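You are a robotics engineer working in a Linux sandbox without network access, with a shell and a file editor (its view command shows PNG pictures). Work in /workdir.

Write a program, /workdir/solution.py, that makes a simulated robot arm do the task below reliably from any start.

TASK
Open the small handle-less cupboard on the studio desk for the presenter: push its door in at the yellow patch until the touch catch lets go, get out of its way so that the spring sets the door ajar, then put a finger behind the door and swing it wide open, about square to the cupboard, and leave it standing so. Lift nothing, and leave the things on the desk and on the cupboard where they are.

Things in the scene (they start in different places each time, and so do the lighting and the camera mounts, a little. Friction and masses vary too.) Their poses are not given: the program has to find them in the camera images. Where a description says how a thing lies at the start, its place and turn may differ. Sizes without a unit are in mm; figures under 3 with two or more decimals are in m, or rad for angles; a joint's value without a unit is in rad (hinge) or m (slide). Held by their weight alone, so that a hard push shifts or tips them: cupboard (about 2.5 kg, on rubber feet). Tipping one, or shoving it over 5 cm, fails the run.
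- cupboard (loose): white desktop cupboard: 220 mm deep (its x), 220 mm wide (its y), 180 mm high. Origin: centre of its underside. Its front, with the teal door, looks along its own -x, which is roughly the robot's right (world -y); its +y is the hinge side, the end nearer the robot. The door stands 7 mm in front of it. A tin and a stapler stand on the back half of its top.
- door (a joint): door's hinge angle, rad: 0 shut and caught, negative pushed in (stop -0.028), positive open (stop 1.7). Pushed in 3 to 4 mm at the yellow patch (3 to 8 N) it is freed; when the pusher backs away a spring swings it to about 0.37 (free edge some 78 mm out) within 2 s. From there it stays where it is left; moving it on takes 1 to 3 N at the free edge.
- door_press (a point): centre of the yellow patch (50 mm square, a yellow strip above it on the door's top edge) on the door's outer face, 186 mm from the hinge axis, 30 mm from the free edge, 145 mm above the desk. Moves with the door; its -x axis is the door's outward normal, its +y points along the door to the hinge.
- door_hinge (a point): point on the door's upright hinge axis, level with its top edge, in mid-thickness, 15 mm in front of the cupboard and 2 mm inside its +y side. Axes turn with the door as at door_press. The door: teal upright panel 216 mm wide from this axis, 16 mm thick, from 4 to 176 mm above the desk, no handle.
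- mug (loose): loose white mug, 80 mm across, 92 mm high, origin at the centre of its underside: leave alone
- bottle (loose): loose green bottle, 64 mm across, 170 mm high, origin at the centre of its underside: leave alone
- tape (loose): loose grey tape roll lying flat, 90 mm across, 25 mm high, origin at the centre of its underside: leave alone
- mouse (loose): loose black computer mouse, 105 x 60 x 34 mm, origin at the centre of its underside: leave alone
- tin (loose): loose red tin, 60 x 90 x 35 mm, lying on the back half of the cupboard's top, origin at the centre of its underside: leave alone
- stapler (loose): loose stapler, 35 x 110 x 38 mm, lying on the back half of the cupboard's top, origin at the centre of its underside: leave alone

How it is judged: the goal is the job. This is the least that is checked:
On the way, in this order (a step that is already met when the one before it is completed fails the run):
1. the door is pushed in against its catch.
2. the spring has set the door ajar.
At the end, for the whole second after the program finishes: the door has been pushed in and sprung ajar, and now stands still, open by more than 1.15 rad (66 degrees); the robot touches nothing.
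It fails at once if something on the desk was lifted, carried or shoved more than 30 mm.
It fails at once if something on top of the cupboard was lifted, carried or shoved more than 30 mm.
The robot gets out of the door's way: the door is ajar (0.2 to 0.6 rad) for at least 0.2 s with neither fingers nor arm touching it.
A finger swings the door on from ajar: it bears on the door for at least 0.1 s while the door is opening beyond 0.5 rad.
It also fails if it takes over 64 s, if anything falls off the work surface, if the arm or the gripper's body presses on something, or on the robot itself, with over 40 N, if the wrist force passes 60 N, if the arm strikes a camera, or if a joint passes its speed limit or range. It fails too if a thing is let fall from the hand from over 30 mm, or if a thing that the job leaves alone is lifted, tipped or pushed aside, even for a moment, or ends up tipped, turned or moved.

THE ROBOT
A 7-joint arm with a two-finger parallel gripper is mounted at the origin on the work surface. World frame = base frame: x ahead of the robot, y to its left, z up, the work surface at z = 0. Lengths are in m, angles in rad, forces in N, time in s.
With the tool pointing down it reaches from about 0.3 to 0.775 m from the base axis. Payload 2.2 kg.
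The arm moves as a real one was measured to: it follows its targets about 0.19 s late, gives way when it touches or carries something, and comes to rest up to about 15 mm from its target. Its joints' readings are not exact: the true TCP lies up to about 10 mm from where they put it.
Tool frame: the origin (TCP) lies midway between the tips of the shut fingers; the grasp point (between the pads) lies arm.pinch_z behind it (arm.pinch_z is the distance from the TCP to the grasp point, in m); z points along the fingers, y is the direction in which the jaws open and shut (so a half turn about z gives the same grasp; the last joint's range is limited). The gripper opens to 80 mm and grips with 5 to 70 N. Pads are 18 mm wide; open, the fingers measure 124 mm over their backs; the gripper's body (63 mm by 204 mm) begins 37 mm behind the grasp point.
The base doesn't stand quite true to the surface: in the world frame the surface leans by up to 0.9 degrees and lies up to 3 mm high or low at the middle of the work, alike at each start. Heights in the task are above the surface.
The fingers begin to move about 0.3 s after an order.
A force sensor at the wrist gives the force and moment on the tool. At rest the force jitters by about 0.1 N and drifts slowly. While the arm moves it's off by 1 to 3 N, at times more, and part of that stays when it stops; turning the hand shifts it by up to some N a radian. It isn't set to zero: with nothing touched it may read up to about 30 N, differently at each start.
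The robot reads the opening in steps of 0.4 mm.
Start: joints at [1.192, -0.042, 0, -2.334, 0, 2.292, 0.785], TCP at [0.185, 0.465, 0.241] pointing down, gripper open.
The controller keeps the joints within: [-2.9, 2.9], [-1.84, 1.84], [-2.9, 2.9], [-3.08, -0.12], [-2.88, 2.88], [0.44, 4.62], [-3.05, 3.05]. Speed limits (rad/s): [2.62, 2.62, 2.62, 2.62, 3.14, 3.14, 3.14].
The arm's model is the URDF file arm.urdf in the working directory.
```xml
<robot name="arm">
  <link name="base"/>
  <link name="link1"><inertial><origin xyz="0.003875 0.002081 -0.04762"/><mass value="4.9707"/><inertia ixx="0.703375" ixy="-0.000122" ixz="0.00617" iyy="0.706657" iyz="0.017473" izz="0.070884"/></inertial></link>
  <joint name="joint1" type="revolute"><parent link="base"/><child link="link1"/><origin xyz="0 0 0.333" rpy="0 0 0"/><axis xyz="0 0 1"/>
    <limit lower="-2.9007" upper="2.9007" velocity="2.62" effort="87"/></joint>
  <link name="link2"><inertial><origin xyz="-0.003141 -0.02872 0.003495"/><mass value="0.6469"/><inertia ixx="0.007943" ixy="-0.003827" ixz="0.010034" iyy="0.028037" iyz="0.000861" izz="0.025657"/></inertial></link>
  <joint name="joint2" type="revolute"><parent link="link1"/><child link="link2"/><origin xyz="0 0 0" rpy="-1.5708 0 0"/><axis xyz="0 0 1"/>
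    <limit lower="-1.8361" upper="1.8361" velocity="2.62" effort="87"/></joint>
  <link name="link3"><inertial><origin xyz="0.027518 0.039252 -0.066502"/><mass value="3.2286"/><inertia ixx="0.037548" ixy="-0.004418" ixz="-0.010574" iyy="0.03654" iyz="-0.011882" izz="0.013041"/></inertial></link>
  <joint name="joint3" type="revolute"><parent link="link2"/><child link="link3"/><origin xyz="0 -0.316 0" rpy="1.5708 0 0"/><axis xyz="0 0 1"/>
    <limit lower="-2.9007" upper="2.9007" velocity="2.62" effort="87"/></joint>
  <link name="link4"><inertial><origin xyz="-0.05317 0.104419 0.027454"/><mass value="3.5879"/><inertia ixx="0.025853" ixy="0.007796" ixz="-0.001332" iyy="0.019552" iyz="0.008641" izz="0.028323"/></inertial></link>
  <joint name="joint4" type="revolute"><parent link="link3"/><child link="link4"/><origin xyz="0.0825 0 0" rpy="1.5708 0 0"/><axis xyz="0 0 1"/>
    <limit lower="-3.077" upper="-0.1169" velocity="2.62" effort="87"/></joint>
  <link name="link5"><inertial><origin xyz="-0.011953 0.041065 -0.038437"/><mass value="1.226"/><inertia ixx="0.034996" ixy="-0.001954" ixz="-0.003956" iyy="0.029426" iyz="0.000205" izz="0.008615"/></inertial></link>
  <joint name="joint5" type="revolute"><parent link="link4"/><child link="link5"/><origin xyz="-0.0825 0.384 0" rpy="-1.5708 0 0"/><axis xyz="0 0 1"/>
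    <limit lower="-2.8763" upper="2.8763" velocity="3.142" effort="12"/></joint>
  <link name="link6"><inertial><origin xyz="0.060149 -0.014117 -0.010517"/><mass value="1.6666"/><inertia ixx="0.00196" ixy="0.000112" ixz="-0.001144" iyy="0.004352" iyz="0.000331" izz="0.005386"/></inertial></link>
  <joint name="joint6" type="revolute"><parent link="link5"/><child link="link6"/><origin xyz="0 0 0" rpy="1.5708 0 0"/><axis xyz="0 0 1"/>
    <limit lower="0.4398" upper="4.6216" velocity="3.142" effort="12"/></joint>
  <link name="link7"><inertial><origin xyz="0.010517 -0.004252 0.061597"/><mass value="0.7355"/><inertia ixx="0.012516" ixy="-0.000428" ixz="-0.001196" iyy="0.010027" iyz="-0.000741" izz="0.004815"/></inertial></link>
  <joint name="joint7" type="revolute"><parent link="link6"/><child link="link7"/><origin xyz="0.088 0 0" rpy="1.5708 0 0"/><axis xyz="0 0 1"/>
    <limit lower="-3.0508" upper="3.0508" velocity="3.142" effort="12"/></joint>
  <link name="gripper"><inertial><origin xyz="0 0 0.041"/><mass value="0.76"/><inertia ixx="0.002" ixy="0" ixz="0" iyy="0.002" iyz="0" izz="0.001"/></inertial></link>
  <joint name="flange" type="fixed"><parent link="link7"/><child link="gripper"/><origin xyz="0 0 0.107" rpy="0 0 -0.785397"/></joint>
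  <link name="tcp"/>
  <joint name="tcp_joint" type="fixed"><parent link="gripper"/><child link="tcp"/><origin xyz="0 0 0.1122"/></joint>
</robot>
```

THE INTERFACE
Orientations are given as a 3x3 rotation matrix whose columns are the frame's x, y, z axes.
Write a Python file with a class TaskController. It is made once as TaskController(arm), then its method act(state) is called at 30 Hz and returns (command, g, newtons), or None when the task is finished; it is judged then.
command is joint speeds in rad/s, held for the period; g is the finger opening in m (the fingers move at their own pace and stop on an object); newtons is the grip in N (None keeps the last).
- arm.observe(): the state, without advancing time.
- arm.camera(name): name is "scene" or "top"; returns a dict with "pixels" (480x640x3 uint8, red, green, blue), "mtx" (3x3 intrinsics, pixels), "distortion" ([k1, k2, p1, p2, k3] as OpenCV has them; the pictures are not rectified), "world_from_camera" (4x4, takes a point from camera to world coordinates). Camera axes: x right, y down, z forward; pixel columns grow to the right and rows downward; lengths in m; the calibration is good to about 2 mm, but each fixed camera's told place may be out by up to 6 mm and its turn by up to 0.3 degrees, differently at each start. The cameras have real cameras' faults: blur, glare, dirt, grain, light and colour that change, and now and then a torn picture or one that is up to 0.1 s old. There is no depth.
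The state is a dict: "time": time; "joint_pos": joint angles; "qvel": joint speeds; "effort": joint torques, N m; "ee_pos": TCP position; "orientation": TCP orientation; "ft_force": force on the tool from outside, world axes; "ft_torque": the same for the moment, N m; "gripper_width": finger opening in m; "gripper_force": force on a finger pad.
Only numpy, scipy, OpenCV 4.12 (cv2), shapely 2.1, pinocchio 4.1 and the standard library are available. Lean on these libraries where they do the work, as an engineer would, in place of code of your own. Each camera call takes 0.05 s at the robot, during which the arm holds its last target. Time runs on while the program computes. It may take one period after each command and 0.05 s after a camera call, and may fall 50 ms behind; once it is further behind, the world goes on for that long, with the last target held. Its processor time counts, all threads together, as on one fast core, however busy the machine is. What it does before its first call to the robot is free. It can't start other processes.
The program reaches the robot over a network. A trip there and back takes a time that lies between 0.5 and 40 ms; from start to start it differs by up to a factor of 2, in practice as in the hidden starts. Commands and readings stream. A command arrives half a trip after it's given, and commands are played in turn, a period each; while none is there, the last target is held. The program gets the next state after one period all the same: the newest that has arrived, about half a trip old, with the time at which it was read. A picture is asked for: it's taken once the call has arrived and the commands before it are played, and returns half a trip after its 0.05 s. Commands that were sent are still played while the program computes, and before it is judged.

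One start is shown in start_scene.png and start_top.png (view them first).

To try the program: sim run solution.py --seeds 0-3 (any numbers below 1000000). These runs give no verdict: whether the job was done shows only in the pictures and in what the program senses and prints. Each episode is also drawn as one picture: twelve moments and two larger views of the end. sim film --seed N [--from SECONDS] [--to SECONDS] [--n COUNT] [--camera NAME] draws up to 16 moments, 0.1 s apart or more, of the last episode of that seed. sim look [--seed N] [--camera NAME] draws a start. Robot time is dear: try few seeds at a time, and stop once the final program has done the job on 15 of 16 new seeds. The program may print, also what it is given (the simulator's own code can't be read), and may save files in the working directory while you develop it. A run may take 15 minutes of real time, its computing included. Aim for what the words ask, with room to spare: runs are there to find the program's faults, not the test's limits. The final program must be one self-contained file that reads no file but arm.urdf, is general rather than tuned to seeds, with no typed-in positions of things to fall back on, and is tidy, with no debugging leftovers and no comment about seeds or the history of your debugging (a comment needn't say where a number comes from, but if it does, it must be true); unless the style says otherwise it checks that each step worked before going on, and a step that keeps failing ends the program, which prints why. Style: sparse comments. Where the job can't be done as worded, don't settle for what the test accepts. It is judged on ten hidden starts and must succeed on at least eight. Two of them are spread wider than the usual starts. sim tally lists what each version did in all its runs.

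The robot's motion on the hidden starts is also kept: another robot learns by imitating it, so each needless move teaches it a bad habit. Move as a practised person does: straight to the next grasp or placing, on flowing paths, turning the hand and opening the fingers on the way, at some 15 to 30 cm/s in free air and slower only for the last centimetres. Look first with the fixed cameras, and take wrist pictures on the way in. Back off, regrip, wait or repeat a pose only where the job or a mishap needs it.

View /workdir/start_scene.png

View /workdir/start_top.png

```bash
cd /workdir; ls -la; sim --help; sim run --help; sim look --help; nproc; python3 -c "import matplotlib; print(1)"
```

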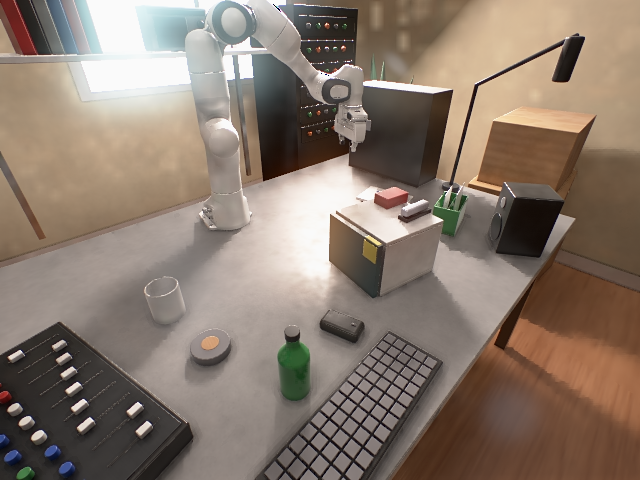

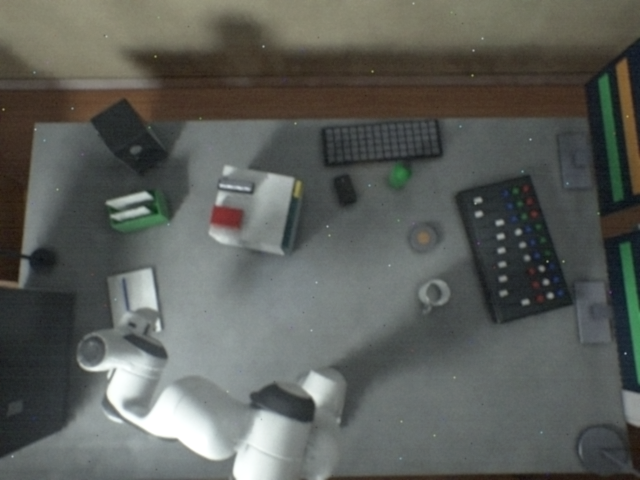

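```text
total 700
drwxr-xr-x  3 agent agent   4096 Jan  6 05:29 .
drwxr-xr-x 23 root  root    4096 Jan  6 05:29 ..
-rw-r--r--  1 agent agent   3568 Jan  1  1970 arm.urdf
drwxr-xr-x  2 agent agent   4096 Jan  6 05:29 pics
-rw-r--r--  1 agent agent 347524 Jan  1  1970 start_scene.png
-rw-r--r--  1 agent agent 352166 Jan  1  1970 start_top.png
usage: sim [-h] {run,look,film,tally} ...

positional arguments:
  {run,look,film,tally}

options:
  -h, --help            show this help message and exit
usage: sim run [-h] [--seeds SEEDS] [--film] program

positional arguments:
  program

options:
  -h, --help     show this help message and exit
  --seeds SEEDS
  --film
usage: sim look [-h] [--seed SEED] [--camera CAMERA]

options:
  -h, --help       show this help message and exit
  --seed SEED
  --camera CAMERA
4
Traceback (most recent call last):
  File "<string>", line 1, in <module>
    import matplotlib; print(1)
    ^^^^^^^^^^^^^^^^^
ModuleNotFoundError: No module named 'matplotlib'
```

```bash
cd /workdir; mkdir -p data; cat > cap.py <<'E'
import numpy as np, pickle, time, os
class TaskController:
    def __init__(s, arm):
        s.arm=arm
        d={'state':arm.observe(),'pinch':arm.pinch_z}
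        for k in range(2):
            for n in ('scene','top'): d[n+str(k)]=arm.camera(n)
        i=len(os.listdir('/workdir/data'))
        pickle.dump(d,open(f'/workdir/data/c{i:02d}_{os.getpid()}.pkl','wb'))
        np.set_printoptions(precision=4,suppress=True)
        print(i,arm.pinch_z,d['state'],[x for x in dir(arm) if x[0]!='_'])
        for n in ('scene0','top0'): print({k:v for k,v in d[n].items() if k!='pixels'})
    def act(s,st): return None
E
sim run cap.py --seeds 0-1; ls data pics; sim look --seed 2; sim film --help
```

```text
seed 0: ran (1.52 s)
  peaks (forces smoothed over 0.04 s; joint_speed as a share of its limit): {'wrist_N': 0.04, 'joint_speed': 0.0}
  printed:
    0 0.0088 {'time': 0.0, 'joint_pos': array([ 1.1918, -0.0427,  0.0001, -2.3336, -0.    ,  2.2926,  0.7854]), 'qvel': array([-0.0023, -0.0005, -0.0019,  0.0003,  0.0013,  0.0045,  0.0003]), 'effort': array([ -0.0565, -26.8674,  -0.0289,  20.3963,   0.4607,   2.183 ,
            -0.0284]), 'ee_pos': array([0.1851, 0.4649, 0.2419]), 'orientation': array([[ 0.3699,  0.9291,  0.0006],
           [ 0.9291, -0.3699,  0.0015],
           [ 0.0017,  0.    , -1.    ]]), 'ft_force': array([  5.351 ,  10.4414, -17.4993]), 'ft_torque': array([ 0.2544, -0.3228, -0.1177]), 'gripper_force': 0.0, 'gripper_width': 0.080496} ['PlanningError', 'camera', 'observe', 'pinch_z']
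    {'mtx': array([[329.5111,   0.    , 319.5   ],
           [  0.    , 329.5111, 239.5   ],
           [  0.    ,   0.    ,   1.    ]]), 'distortion': array([-0.0091,  0.0116,  0.    ,  0.    ,  0.    ]), 'world_from_camera': array([[ 0.6973,  0.4187, -0.5818,  1.024 ],
           [ 0.7167, -0.3942,  0.5753, -0.5491],
           [ 0.0115, -0.8181, -0.5749,  0.6582],
           [ 0.    ,  0.    ,  0.    ,  1.    ]])}
    {'mtx': array([[439.52,   0.  , 319.5 ],
           [  0.  , 439.52, 239.5 ],
           [  0.  ,   0.  ,   1.  ]]), 'distortion': array([-0.05,  0.06,  0.  ,  0.  ,  0.  ]), 'world_from_camera': array([[-0.0073, -0.9854,  0.1698,  0.261 ],
           [-0.9999,  0.0087,  0.0074, -0.0365],
           [-0.0087, -0.1698, -0.9854,  1.4715],
           [ 0.    ,  0.    ,  0.    ,  1.    ]])}
seed 1: ran (1.51 s)
  peaks (forces smoothed over 0.04 s; joint_speed as a share of its limit): {'wrist_N': 0.04, 'joint_speed': 0.0}
  printed:
    1 0.0088 {'time': 0.0, 'joint_pos': array([ 1.1918, -0.0426,  0.0001, -2.3336,  0.    ,  2.2926,  0.7854]), 'qvel': array([-0.0019,  0.0003,  0.0024,  0.0022,  0.0015,  0.0028,  0.0009]), 'effort': array([ -0.049 , -26.8112,  -0.0019,  20.4632,   0.5108,   2.2045,
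            -0.0293]), 'ee_pos': array([0.1851, 0.4649, 0.2419]), 'orientation': array([[ 0.3699,  0.9291,  0.0006],
           [ 0.9291, -0.3699,  0.0015],
           [ 0.0017,  0.    , -1.    ]]), 'ft_force': array([ 1.5982, -9.8423, -4.5094]), 'ft_torque': array([-0.1057,  0.0265, -0.1198]), 'gripper_force': 0.0, 'gripper_width': 0.080496} ['PlanningError', 'camera', 'observe', 'pinch_z']
    {'mtx': array([[329.5111,   0.    , 319.5   ],
           [  0.    , 329.5111, 239.5   ],
           [  0.    ,   0.    ,   1.    ]]), 'distortion': array([-0.0091,  0.0116,  0.    ,  0.    ,  0.    ]), 'world_from_camera': array([[ 0.712 ,  0.388 , -0.5852,  1.0273],
           [ 0.702 , -0.3748,  0.6056, -0.5724],
           [ 0.0156, -0.842 , -0.5392,  0.6212],
           [ 0.    ,  0.    ,  0.    ,  1.    ]])}
    {'mtx': array([[439.52,   0.  , 319.5 ],
           [  0.  , 439.52, 239.5 ],
           [  0.  ,   0.  ,   1.  ]]), 'distortion': array([-0.05,  0.06,  0.  ,  0.  ,  0.  ]), 'world_from_camera': array([[-0.0202, -0.9842,  0.1758,  0.2426],
           [-0.9997,  0.0223,  0.01  , -0.0265],
           [-0.0137, -0.1755, -0.9844,  1.4932],
           [ 0.    ,  0.    ,  0.    ,  1.    ]])}
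2 run
data:
c00_894.pkl
c01_897.pkl

pics:
picture: /workdir/pics/look_1.png
usage: sim film [-h] [--seed SEED] [--from START] [--to STOP] [--n N]
                [--camera CAMERA]

options:
  -h, --help       show this help message and exit
  --seed SEED
  --from START
  --to STOP
  --n N
  --camera CAMERA
```

```bash
cd /workdir; sed -i '/print(/d' cap.py; sed -i '/set_printoptions/d' cap.py; sim run cap.py --seeds 2-15 | grep -c ran; ls data; cat > mont.py <<'E'
import pickle,glob,cv2,numpy as np
D=[pickle.load(open(f,'rb')) for f in sorted(glob.glob('data/c*.pkl'))]
for n in('scene','top'):
    ims=[d[n+'0']['pixels'][:,:,::-1] for d in D]
    ims=[i[100:400,180:580] if n=='scene' else i[80:380,120:520] for i in ims]
    cv2.imwrite(f'm_{n}.png',np.vstack([np.hstack(ims[i:i+4]) for i in range(0,16,4)]))
E
python3 mont.py
```

View /workdir/m_scene.png

View /workdir/m_top.png

```text
14
c00_894.pkl
c01_897.pkl
c02_1383.pkl
c03_1386.pkl
c04_1384.pkl
c05_1385.pkl
c06_2242.pkl
c07_2245.pkl
c08_2248.pkl
c09_2251.pkl
c10_3050.pkl
c11_3056.pkl
c12_3053.pkl
c13_3059.pkl
c14_3858.pkl
c15_3861.pkl
```

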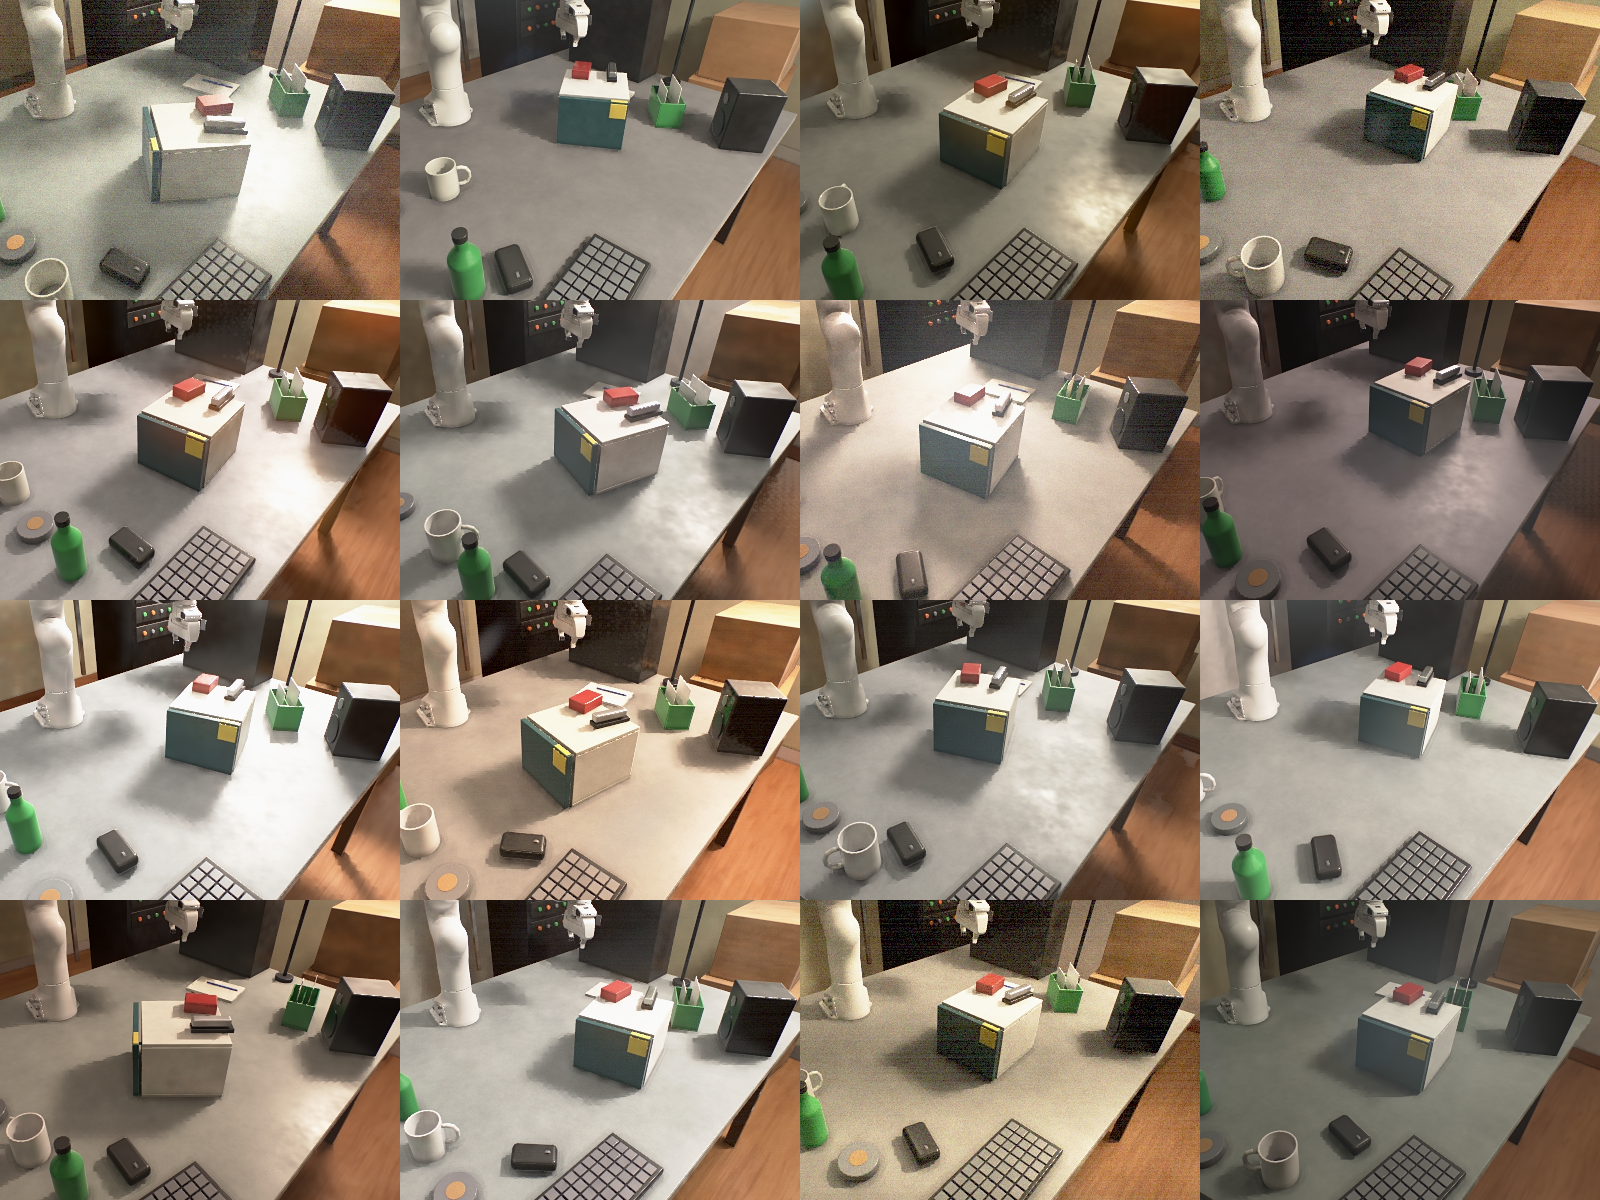

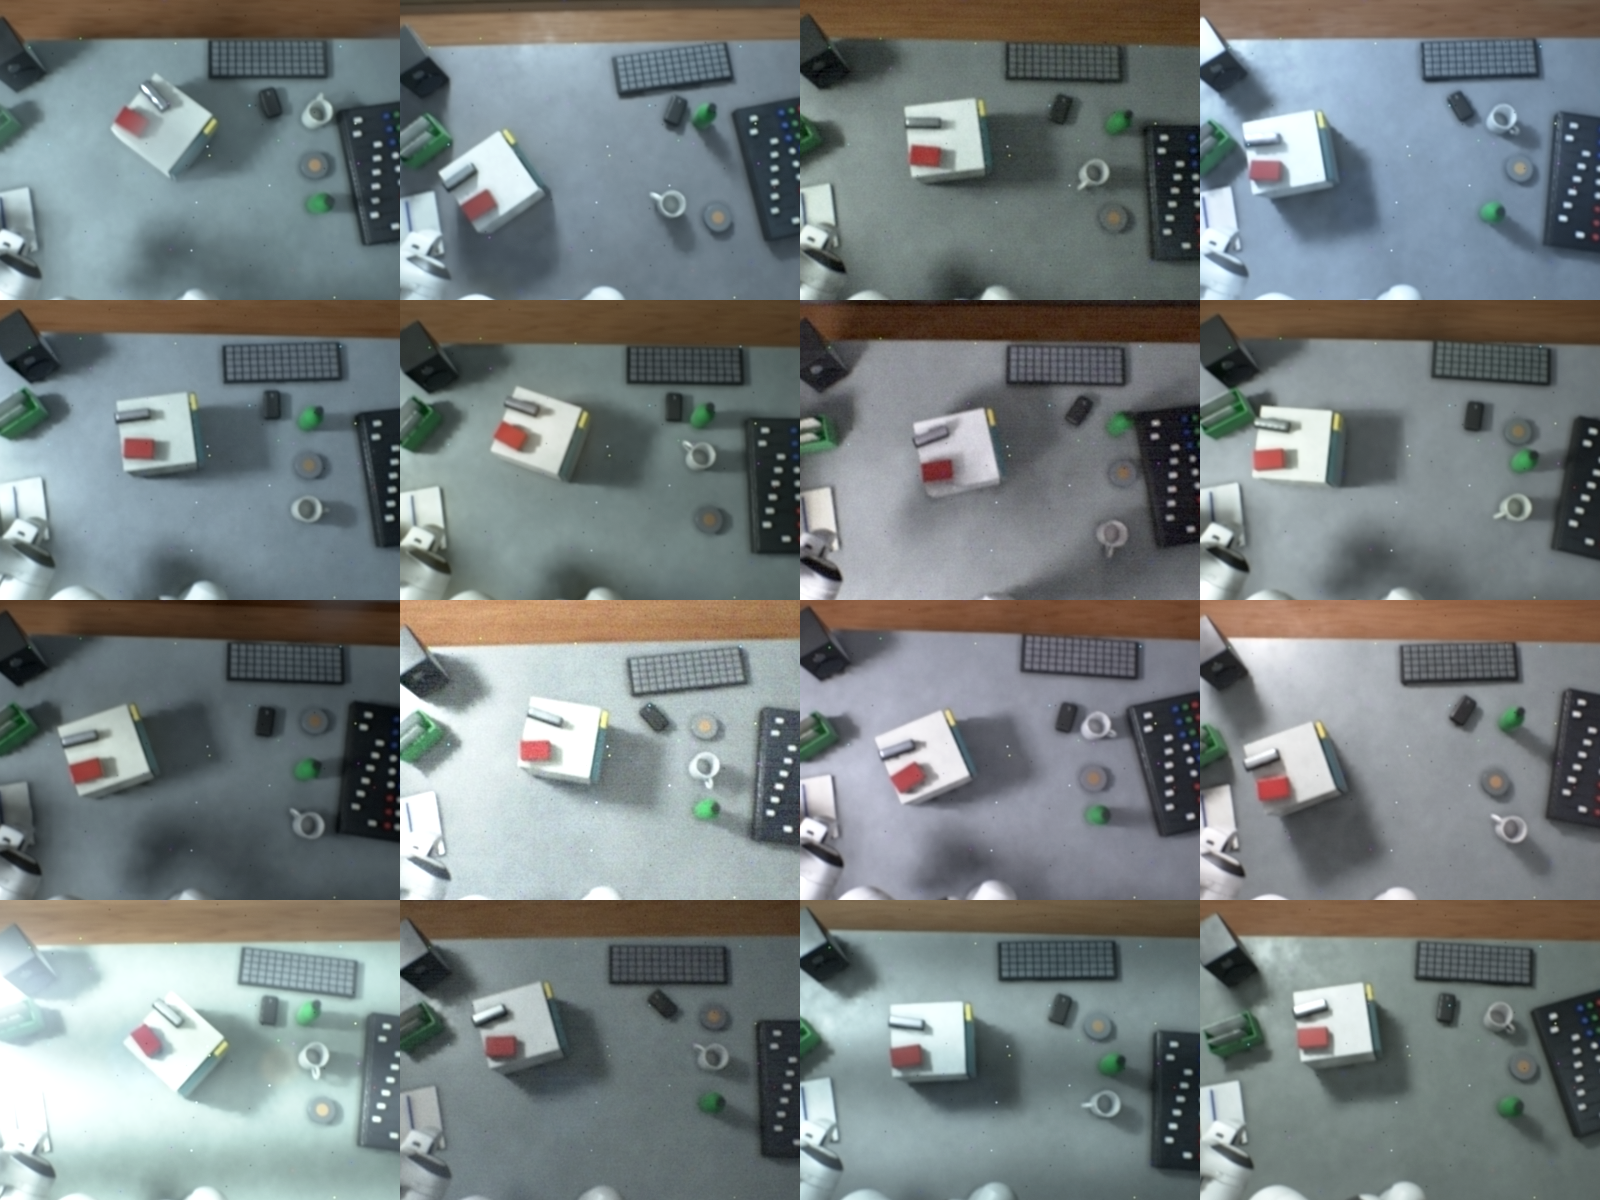

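```bash
cd /workdir; cat > z.py <<'E'
import pickle,glob,cv2,numpy as np
D=[pickle.load(open(f,'rb')) for f in sorted(glob.glob('data/c*.pkl'))]
def c(i,n,x,y,w=160,s=4): return cv2.resize(D[i][n+'0']['pixels'][y:y+w,x:x+w,::-1],None,fx=s,fy=s,interpolation=cv2.INTER_CUBIC)
cv2.imwrite('z.png',np.vstack([np.hstack([c(4,'scene',295,160),c(12,'scene',290,170),c(10,'scene',280,140)]),np.hstack([c(4,'top',200,130),c(12,'top',215,140),c(10,'top',170,160)])]))
E
python3 z.py
```

View /workdir/z.png

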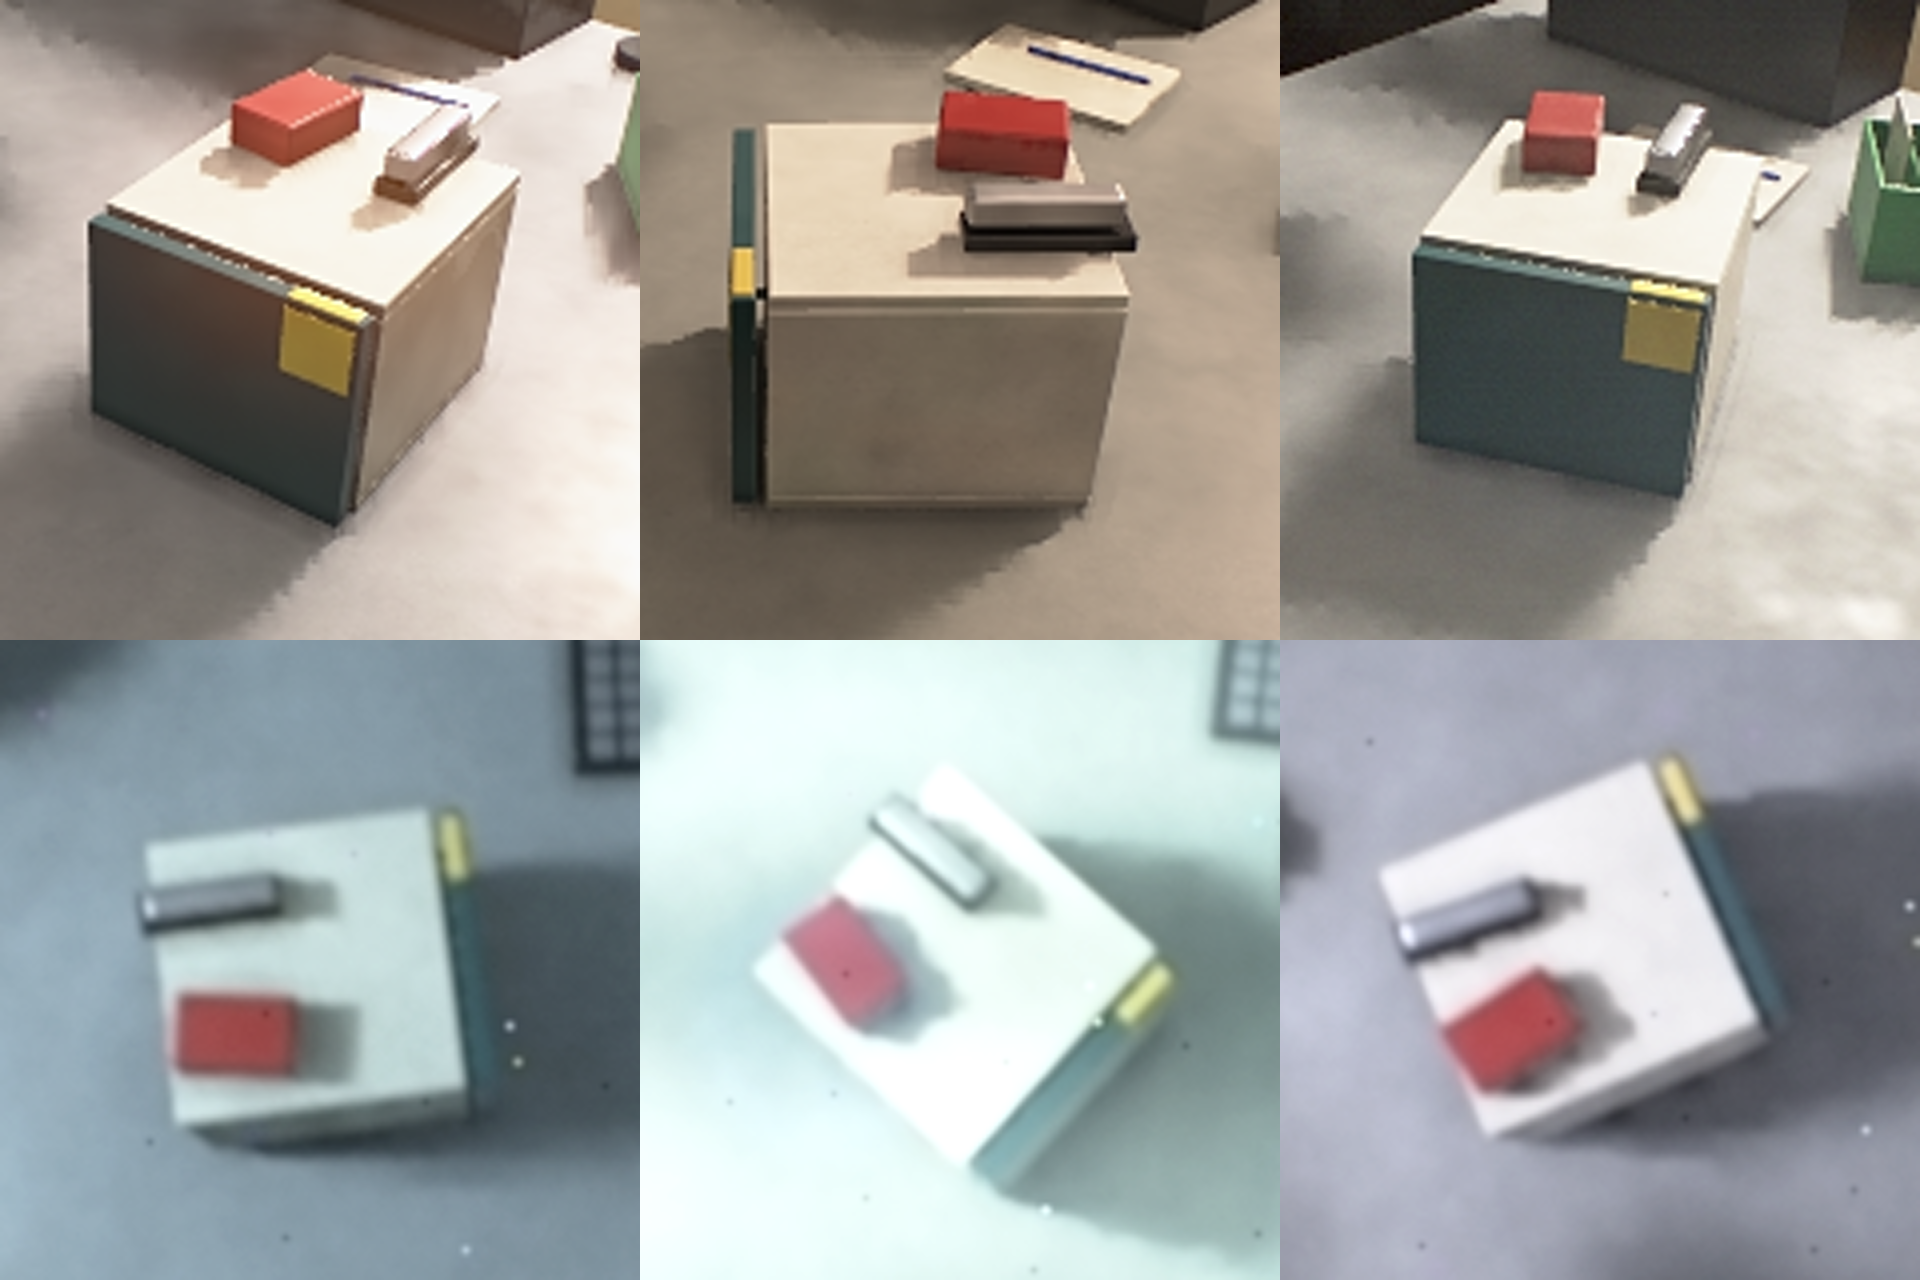

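```bash
cd /workdir; cat > vis.py <<'E'
import cv2
import numpy as np
from scipy import ndimage

cv2.setNumThreads(1)

# Cupboard frame: x into the cupboard, y towards the hinge. Door frame: the same, turned about the hinge.
BODY = np.array([[-0.110, -0.110, 0.003], [0.110, 0.110, 0.180]])
HINGE = np.array([-0.125, 0.108, 0.0])
DOOR = np.array([[-0.008, -0.216, 0.004], [0.008, 0.0, 0.176]])
PATCH = np.array([-0.008, -0.186, 0.145])
STRIP = np.array([0.0, -0.186, 0.176])


def turn(points, angle):
    """Points (..., 3) turned about z by angles that broadcast against them."""
    c, s = np.cos(angle), np.sin(angle)
    x, y, z = np.moveaxis(np.asarray(points), -1, 0)
    return np.stack(np.broadcast_arrays(c * x - s * y, s * x + c * y, z), -1)


def box_edges(box, count):
    """Sample points on the edges of a box, and the edges' directions."""
    points, directions = [], []
    for axis in range(3):
        length = box[1, axis] - box[0, axis]
        n = max(1, round(count * length / 0.2))
        for i, j in np.ndindex(2, 2):
            p = np.empty((n, 3))
            p[:, axis] = box[0, axis] + length * (np.arange(n) + 0.5) / n
            p[:, axis - 1], p[:, axis - 2] = box[i, axis - 1], box[j, axis - 2]
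            points.append(p)
            directions.append(np.tile(np.eye(3)[axis], (n, 1)))
    return np.vstack(points), np.vstack(directions)


def hidden(points, eye, box):
    """Whether the box stands between the points and the eye."""
    ray = eye - points + 1e-9
    a, b = (box[0] + 0.0003 - points) / ray, (box[1] - 0.0003 - points) / ray
    return np.maximum(np.minimum(a, b).max(-1), 0) < np.maximum(a, b).min(-1)


BODY_EDGES, DOOR_EDGES = box_edges(BODY, 8), box_edges(DOOR, 10)
YELLOW = np.array([STRIP + [0, y, 0] for y in np.linspace(-0.02, 0.02, 9)]
                  + [PATCH + [0, y, z] for y in (-0.018, 0, 0.018) for z in (-0.018, 0, 0.018)])


class View:
    """One rectified picture, against which poses (x, y, yaw, door angle) of the cupboard are scored."""

    def __init__(self, shot):
        self.mtx, pose = np.asarray(shot["mtx"]), np.asarray(shot["world_from_camera"])
        self.rot, self.eye = pose[:3, :3], pose[:3, 3]
        rgb = cv2.undistort(cv2.medianBlur(shot["pixels"], 3), self.mtx, np.asarray(shot["distortion"]))
        log = np.log(cv2.GaussianBlur(rgb.astype(np.float32), (0, 0), 0.8) + 15)
        r, g, b = cv2.split(log - np.median(log[120:360:4, 160:480:4], axis=(0, 1)))
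        self.colour = cv2.merge([(r + g + b) / 3, r - g, (r + g) / 2 - b])
        self.yellow = np.minimum(r, g) - b - np.abs(r - g) / 2

    def project(self, points):
        p = (points - self.eye) @ (self.rot @ self.mtx.T)
        return (p[..., :2] / p[..., 2:]).astype(np.float32)

    def at_height(self, pixels, z):
        rays = np.c_[pixels, np.ones(len(pixels))] @ np.linalg.inv(self.mtx).T @ self.rot.T
        return self.eye + rays * (z - self.eye[2]) / rays[:, 2:]

    def yellow_spots(self, count=4):
        """The yellowest spots within the arm's reach, placed at the height of the door's top."""
        smooth = cv2.GaussianBlur(self.yellow, (0, 0), 2.0) - cv2.GaussianBlur(self.yellow, (0, 0), 8.0)
        v, u = np.nonzero((smooth == cv2.dilate(smooth, np.ones((21, 21)))) & (smooth > 0.02))
        spots = self.at_height(np.c_[u, v], STRIP[2])
        near = (spots[:, 0] > 0.2) & (np.hypot(spots[:, 0], spots[:, 1]) < 0.9)
        return spots[near][np.argsort(-smooth[v, u][near])[:count]]

    def score(self, poses, width=1.0, body=True):
        """Contrast across the visible edges plus yellowness of the patch and strip, for each pose."""
        yaw, angle = poses[:, 2:3], poses[:, 3:4]
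        origin = np.c_[poses[:, :2], np.zeros(len(poses))][:, None]
        eye = turn(self.eye - origin, -yaw)

        def place(points):
            seen = ~(hidden(points, eye, BODY)
                     | hidden(turn(points - HINGE, angle), turn(eye - HINGE, angle), DOOR))
            return origin + turn(points, yaw), seen

        def sample(image, pixels):
            return cv2.remap(image, pixels, None, cv2.INTER_LINEAR, borderMode=cv2.BORDER_REPLICATE)

        def contrast(points, directions):
            world, seen = place(points)
            pixels = self.project(world)
            along = self.project(world + 0.01 * turn(directions, yaw)) - pixels
            across = along[..., ::-1] * np.float32([width, -width]) / (np.linalg.norm(along, axis=-1, keepdims=True) + 1e-6)
            step = np.linalg.norm(sample(self.colour, pixels + across) - sample(self.colour, pixels - across), axis=-1)
            return (seen * step / (step + 0.15)).sum(1) / seen.sum(1)

        world, seen = place(HINGE + turn(YELLOW, -angle))
        yellow = np.tanh(sample(self.yellow, self.project(world)) / 0.4)
        total = 0.5 * (yellow * seen).sum(1) / np.maximum(seen.sum(1), 1)
        total += contrast(HINGE + turn(DOOR_EDGES[0], -angle), turn(DOOR_EDGES[1], -angle))
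        return total + contrast(*BODY_EDGES) if body else total

    def refine(self, pose, steps):
        """Climb to the best pose nearby, moving and turning the cupboard about the yellow strip."""
        grid = np.array(list(np.ndindex(3, 3, 3))) - 1
        for step in steps:
            strip = door_point(pose, STRIP)
            poses = poses_at(strip[:2] + grid[:, :2] * step, pose[2] + grid[:, 2] * step * 5, pose[3])
            scores = self.score(poses, width=max(1.0, 400 * step))
            pose = poses[scores.argmax()]
        return pose, scores.max()


def door_point(pose, point):
    return np.r_[pose[:2], 0] + turn(HINGE + turn(point, -pose[3]), pose[2])


def poses_at(strip, yaw, angle=0.0):
    """Cupboard poses that put the yellow strip at the given places."""
    centre = strip - turn(HINGE + turn(STRIP, -angle), yaw)[:, :2]
    return np.c_[centre, yaw, np.full(len(yaw), angle)]


def find_cupboard(top, scene):
    yaws = np.pi / 2 + np.radians(np.arange(-80, 81, 4))
    poses = np.vstack([poses_at(s[:2], yaws) for s in top.yellow_spots()])
    pose, s1 = top.refine(poses[top.score(poses, 2.0).argmax()], [0.004, 0.003, 0.002, 0.002, 0.001, 0.001, 0.0005])
    shifts = (np.array(list(np.ndindex(11, 11))) - 5) * 0.005
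    poses = pose + np.c_[shifts, 0 * shifts]
    other, s2 = scene.refine(poses[scene.score(poses, 1.5).argmax()], [0.003, 0.002, 0.002, 0.001, 0.001, 0.0005])
    return pose, other, s1, s2
E
cat > tv.py <<'E'
import pickle,glob,time
from vis import *
np.set_printoptions(precision=4,suppress=True,linewidth=200)
def draw(v,shot,p,w=80,s=3):
    im=cv2.undistort(shot['pixels'],v.mtx,shot['distortion'])[:,:,::-1]
    c=v.project(np.r_[p[:2],.1]).astype(int)
    im=cv2.resize(im,None,fx=s,fy=s,interpolation=cv2.INTER_CUBIC)
    o=np.r_[p[:2],0];eye=turn(v.eye-o,-p[2])
    for P in (box_edges(BODY,20)[0],HINGE+turn(box_edges(DOOR,20)[0],-p[3])):
        seen=~(hidden(P,eye,BODY)|hidden(turn(P-HINGE,p[3]),turn(eye-HINGE,p[3]),DOOR))
        for q in v.project(o+turn(P,p[2]))[seen]: cv2.circle(im,tuple(np.round((q+.5)*s-.5).astype(int).tolist()),1,(255,0,255),-1)
    return im[(c[1]-w)*s:(c[1]+w)*s,(c[0]-w)*s:(c[0]+w)*s]
if __name__=='__main__':
  ims=[]
  for f in sorted(glob.glob('data/c*.pkl')):
    d=pickle.load(open(f,'rb'))
    for k in '01':
        t=time.process_time()
        T,S=View(d['top'+k]),View(d['scene'+k])
        a,b,s1,s2=find_cupboard(T,S)
        t=time.process_time()-t
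        pa,pb=door_point(a,STRIP),door_point(b,STRIP)
        A=[np.eye(3)-np.outer(r,r)/(r@r) for r in (pa-T.eye,pb-S.eye)]
        X=np.linalg.solve(A[0]+A[1],A[0]@pa+A[1]@pb)
        print(f[5:8],a[:3],pa[:2],((pb-pa)*1e3).round(1)[:2],np.degrees(b[2]-a[2]).round(1),'z',((X[2]-.176)*1e3).round(1),round(s1,2),round(s2,2),round(t,2))
    ims+=[draw(T,d['top1'],a,70),draw(S,d['scene1'],b,70)]
  cv2.imwrite('z.png',np.vstack([np.hstack(ims[i:i+4]) for i in (0,4,12,24)]))
E
python3 tv.py
```

View /workdir/z.png

```text
c00 [0.6062 0.0909 0.9227] [ 0.5929 -0.0559] [-19.   4.] -1.1 z 11.2 1.23 1.26 0.13
c00 [0.6062 0.0909 0.9227] [ 0.5929 -0.0559] [-19.   4.] -1.0 z 11.2 1.23 1.31 0.06
c01 [ 0.3648 -0.499   1.7279] [ 0.4614 -0.6102] [11. 19.] -2.6 z -1.5 0.66 0.21 0.06
c01 [ 0.3649 -0.4993  1.7279] [ 0.4615 -0.6105] [30.5 18. ] -2.7 z -14.4 0.67 0.25 0.06
c02 [0.5549 0.1499 1.7229] [0.651  0.0382] [-9.5  1. ] 0.1 z 4.9 1.41 1.65 0.06
c02 [0.5555 0.1504 1.7179] [0.651  0.0382] [-9.5  1. ] 0.4 z 4.9 1.41 1.66 0.06
c03 [ 0.3213 -0.504   1.5981] [ 0.4027 -0.6268] [ 1.5 14.5] 0.4 z 3.2 0.7 0.7 0.06
c03 [ 0.3196 -0.5043  1.6081] [ 0.4022 -0.6263] [ 7.5 26.5] 0.3 z 3.2 0.71 0.71 0.06
c04 [ 0.369  -0.5555  0.935 ] [ 0.3575 -0.7024] [26.5  1. ] -2.7 z -16.8 0.78 0.41 0.06
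c04 [ 0.3688 -0.5545  0.94  ] [ 0.358  -0.7014] [28.5  3. ] -1.3 z -17.6 0.78 0.38 0.06
c05 [0.5813 0.1953 1.2442] [0.615  0.0519] [-11.5   1.5] -0.1 z 6.1 1.32 1.51 0.06
c05 [0.5813 0.1953 1.2442] [0.615  0.0519] [-11.5   1.5] 0.0 z 6.1 1.31 1.53 0.06
c06 [0.5184 0.1082 1.8052] [0.6233 0.0047] [-2.  3.] 0.6 z 2.2 1.36 1.11 0.06
c06 [0.5182 0.1081 1.8052] [0.6231 0.0046] [-1.5  2.5] 0.6 z 1.7 1.36 1.1 0.06
c07 [0.524  0.3278 1.5335] [0.5973 0.2   ] [-9.  10.5] -0.1 z 7.0 1.3 1.47 0.07
c07 [0.524  0.3278 1.5335] [0.5973 0.2   ] [-9.  10.5] -0.1 z 7.0 1.3 1.47 0.06
c08 [ 0.4986 -0.5699  1.6531] [ 0.5866 -0.6881] [17.  2.] 1.7 z -12.5 1.09 0.46 0.06
c08 [ 0.4992 -0.5696  1.6531] [ 0.5872 -0.6878] [16.5  1.5] 1.7 z -12.2 1.08 0.46 0.06
c09 [0.5687 0.1034 1.359 ] [ 0.6187 -0.0352] [-12.   3.] 1.3 z 6.9 1.09 1.52 0.06
c09 [0.5691 0.1033 1.359 ] [ 0.6191 -0.0353] [-12.5   3. ] 1.3 z 7.2 1.05 1.51 0.06
c10 [0.4689 0.2146 2.0122] [0.5928 0.1349] [-1.5  6.5] 0.3 z 2.9 1.29 1.53 0.06
c10 [0.4683 0.2144 2.0147] [0.5925 0.1351] [-1.   6.5] 0.1 z 2.7 1.28 1.53 0.06
c11 [0.4552 0.3141 1.9449] [0.5735 0.2263] [  3.  -10.5] -1.0 z -4.8 1.21 1.47 0.06
c11 [0.4551 0.3149 1.9124] [0.5705 0.2233] [ 6.  -7.5] 0.9 z -5.2 1.18 1.47 0.06
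c12 [0.5415 0.076  0.8454] [ 0.517  -0.0693] [-1.5 -5. ] -1.6 z -1.0 1.11 1.72 0.06
c12 [0.5418 0.076  0.8429] [ 0.5168 -0.0693] [-1.5 -5. ] -1.4 z -1.0 1.12 1.72 0.06
c13 [0.6013 0.2527 1.8475] [0.7105 0.1537] [-14.5  -7.5] -0.1 z 4.1 1.18 1.56 0.06
c13 [0.6008 0.2517 1.8425] [0.7095 0.1522] [-13.5  -6. ] 0.1 z 4.1 1.19 1.56 0.06
c14 [0.5229 0.1995 1.6681] [0.6126 0.0826] [-6.  -1.5] -0.6 z 2.2 1.25 1.61 0.07
c14 [ 0.3007 -0.5184  0.7754] [ 0.2661 -0.6616] [-22.5 -25.5] -0.4 z 6.0 0.72 0.67 0.06
c15 [0.5861 0.2126 1.7454] [0.6847 0.1031] [ 0.5 -5.5] -0.1 z -2.3 1.27 1.35 0.06
c15 [0.5866 0.2126 1.7454] [0.6852 0.1031] [ 0.  -5.5] -0.1 z -2.1 1.28 1.34 0.06
```

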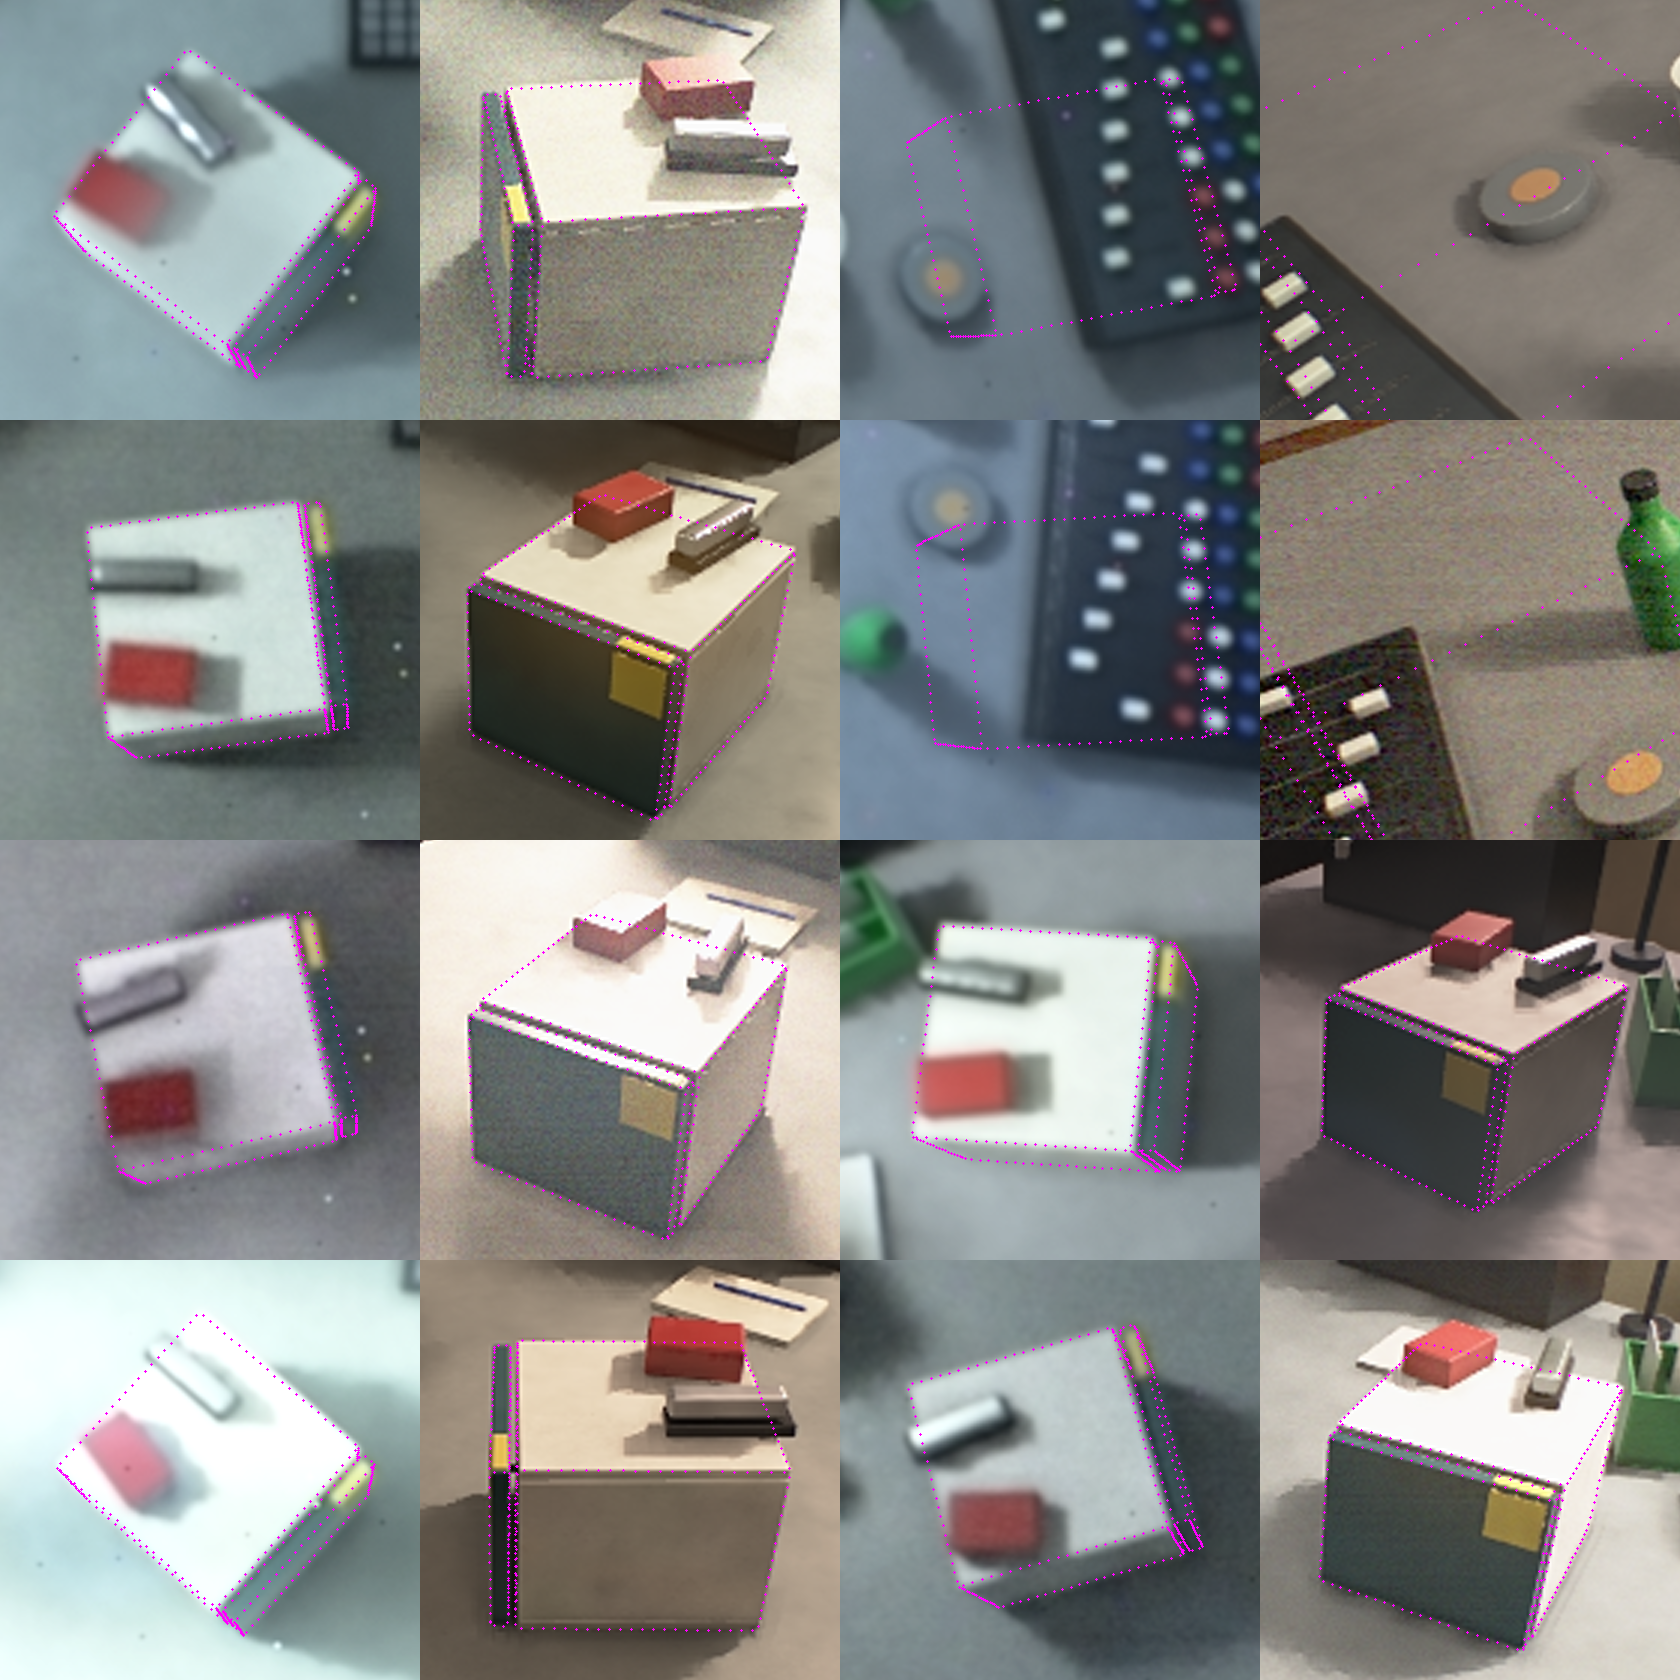

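```bash
cd /workdir; python3 - <<'E'
s=open('vis.py').read()
s=s.replace('''        smooth = cv2.GaussianBlur(self.yellow, (0, 0), 2.0) - cv2.GaussianBlur(self.yellow, (0, 0), 8.0)
''','''        yellow = np.maximum(self.yellow, 0)
        smooth = cv2.GaussianBlur(yellow, (0, 0), 2.0) - cv2.blur(yellow, (25, 25))
''').replace('from scipy import ndimage\n','').replace('count=4','count=5')
s=s[:s.index('def find_cupboard')]+'''def find_cupboard(top, scene):
    """The shut cupboard's pose as each camera sees it, and the worse of the two scores."""
    yaws = np.pi / 2 + np.radians(np.arange(-80, 81, 4))
    shifts = (np.array(list(np.ndindex(13, 13))) - 6) * 0.005
    steps = [0.004, 0.003, 0.002, 0.002, 0.001, 0.001, 0.0005]
    best = (None, None, 0.0)
    for first, second in ((top, scene), (scene, top)):
        spots = first.yellow_spots()
        if len(spots) == 0:
            continue
        poses = np.vstack([poses_at(spot[:2], yaws) for spot in spots])
        one, score_one = first.refine(poses[first.score(poses, 2.0).argmax()], [0.008, 0.006] + steps)
        poses = one + np.c_[shifts, np.zeros_like(shifts)]
        two, score_two = second.refine(poses[second.score(poses, 1.5).argmax()], steps)
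        if min(score_one, score_two) > best[2]:
            best = ((one, two) if first is top else (two, one)) + (min(score_one, score_two),)
    return best
'''
open('vis.py','w').write(s)
E
sed -i 's/a,b,s1,s2=/a,b,s1=/; s/,round(s2,2)//' tv.py; python3 tv.py
```

```text
c00 [0.6062 0.0909 0.9227] [ 0.5929 -0.0558] [-19.   4.] -1.1 z 11.2 1.23 0.28
c00 [0.6062 0.0909 0.9227] [ 0.5929 -0.0558] [-19.   4.] -1.0 z 11.2 1.23 0.13
c01 [0.4216 0.3287 2.1793] [0.557  0.2708] [  2.5 -10.5] -0.4 z -4.0 1.34 0.13
c01 [0.4216 0.3287 2.1793] [0.557  0.2708] [  2.5 -10.5] -0.4 z -4.0 1.35 0.12
c02 [0.5554 0.1502 1.7229] [0.6514 0.0384] [-10.   1.] 0.1 z 5.2 1.41 0.13
c02 [0.5547 0.15   1.7179] [0.6502 0.0377] [-9.  2.] 0.6 z 5.0 1.41 0.12
c03 [0.5045 0.3307 1.7554] [0.6041 0.2221] [-7.5  0. ] -1.0 z 3.3 1.22 0.12
c03 [0.5045 0.3307 1.7554] [0.6041 0.2221] [-7.5  0.5] -0.6 z 3.4 1.22 0.12
c04 [0.5513 0.1383 1.7279] [0.6479 0.027 ] [ 0.  -0.5] 0.6 z -0.2 1.29 0.12
c04 [0.5513 0.1383 1.7279] [0.6479 0.027 ] [ 0.  -0.5] 0.6 z -0.2 1.29 0.12
c05 [0.5813 0.1953 1.2442] [0.615  0.0519] [-11.5   1.5] -0.1 z 6.1 1.32 0.12
c05 [0.581  0.195  1.2442] [0.6147 0.0516] [-11.   2.] -0.1 z 6.1 1.31 0.12
c06 [0.5184 0.1082 1.8052] [0.6233 0.0047] [-2.  3.] 0.6 z 2.2 1.11 0.12
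c06 [0.5184 0.1082 1.8052] [0.6233 0.0047] [-2.  3.] 0.6 z 2.2 1.1 0.12
c07 [0.5237 0.3275 1.5335] [0.597  0.1996] [-8.5 10.5] -0.1 z 6.8 1.3 0.13
c07 [0.5234 0.3273 1.536 ] [0.597  0.1996] [-9.  10.5] -0.4 z 7.0 1.3 0.12
c08 [0.507  0.2605 1.9649] [0.627 0.175] [  9.5 -15.5] -0.7 z -9.2 1.31 0.12
c08 [0.5061 0.261  1.9524] [0.625 0.174] [ 5.5 -4.5] -0.1 z -3.8 1.32 0.12
c09 [0.5683 0.1036 1.3789] [ 0.621 -0.034] [-14.5   2. ] 0.1 z 7.8 1.11 0.12
c09 [0.5686 0.1033 1.3839] [ 0.622 -0.034] [-15.5   2. ] -0.1 z 8.3 1.08 0.12
c10 [0.4686 0.2145 2.0122] [0.5925 0.1348] [-1.  7.] 0.4 z 2.9 1.29 0.12
c10 [0.4684 0.2142 2.0147] [0.5925 0.1348] [-1.  7.] 0.3 z 2.9 1.28 0.12
c11 [0.4552 0.3141 1.9449] [0.5735 0.2263] [  3.  -10.5] -1.0 z -4.8 1.21 0.12
c11 [0.4556 0.3146 1.9474] [0.5741 0.227 ] [  2. -11.] -1.3 z -4.5 1.2 0.12
c12 [0.5415 0.076  0.8454] [ 0.517  -0.0693] [-1.5 -5. ] -1.6 z -1.0 1.11 0.12
c12 [0.5414 0.0763 0.8454] [ 0.5169 -0.069 ] [-1.5 -5. ] -1.6 z -1.0 1.12 0.11
c13 [0.6013 0.2527 1.8475] [0.7105 0.1537] [-14.5  -7.5] -0.1 z 4.1 1.18 0.13
c13 [0.601  0.2522 1.8425] [0.7097 0.1528] [-14.  -7.] 0.0 z 4.0 1.19 0.12
c14 [0.5225 0.1996 1.6681] [0.6123 0.0827] [-5.5 -1.5] -0.6 z 2.0 1.25 0.13
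c14 [0.5225 0.1996 1.6681] [0.6123 0.0827] [-6.5 -1.5] -0.7 z 2.4 1.25 0.12
c15 [0.5864 0.2127 1.7454] [0.6849 0.1031] [ 0.  -5.5] -0.3 z -2.1 1.27 0.12
c15 [0.5869 0.2127 1.7454] [0.6854 0.1031] [-0.5 -5.5] -0.3 z -1.8 1.28 0.12
```

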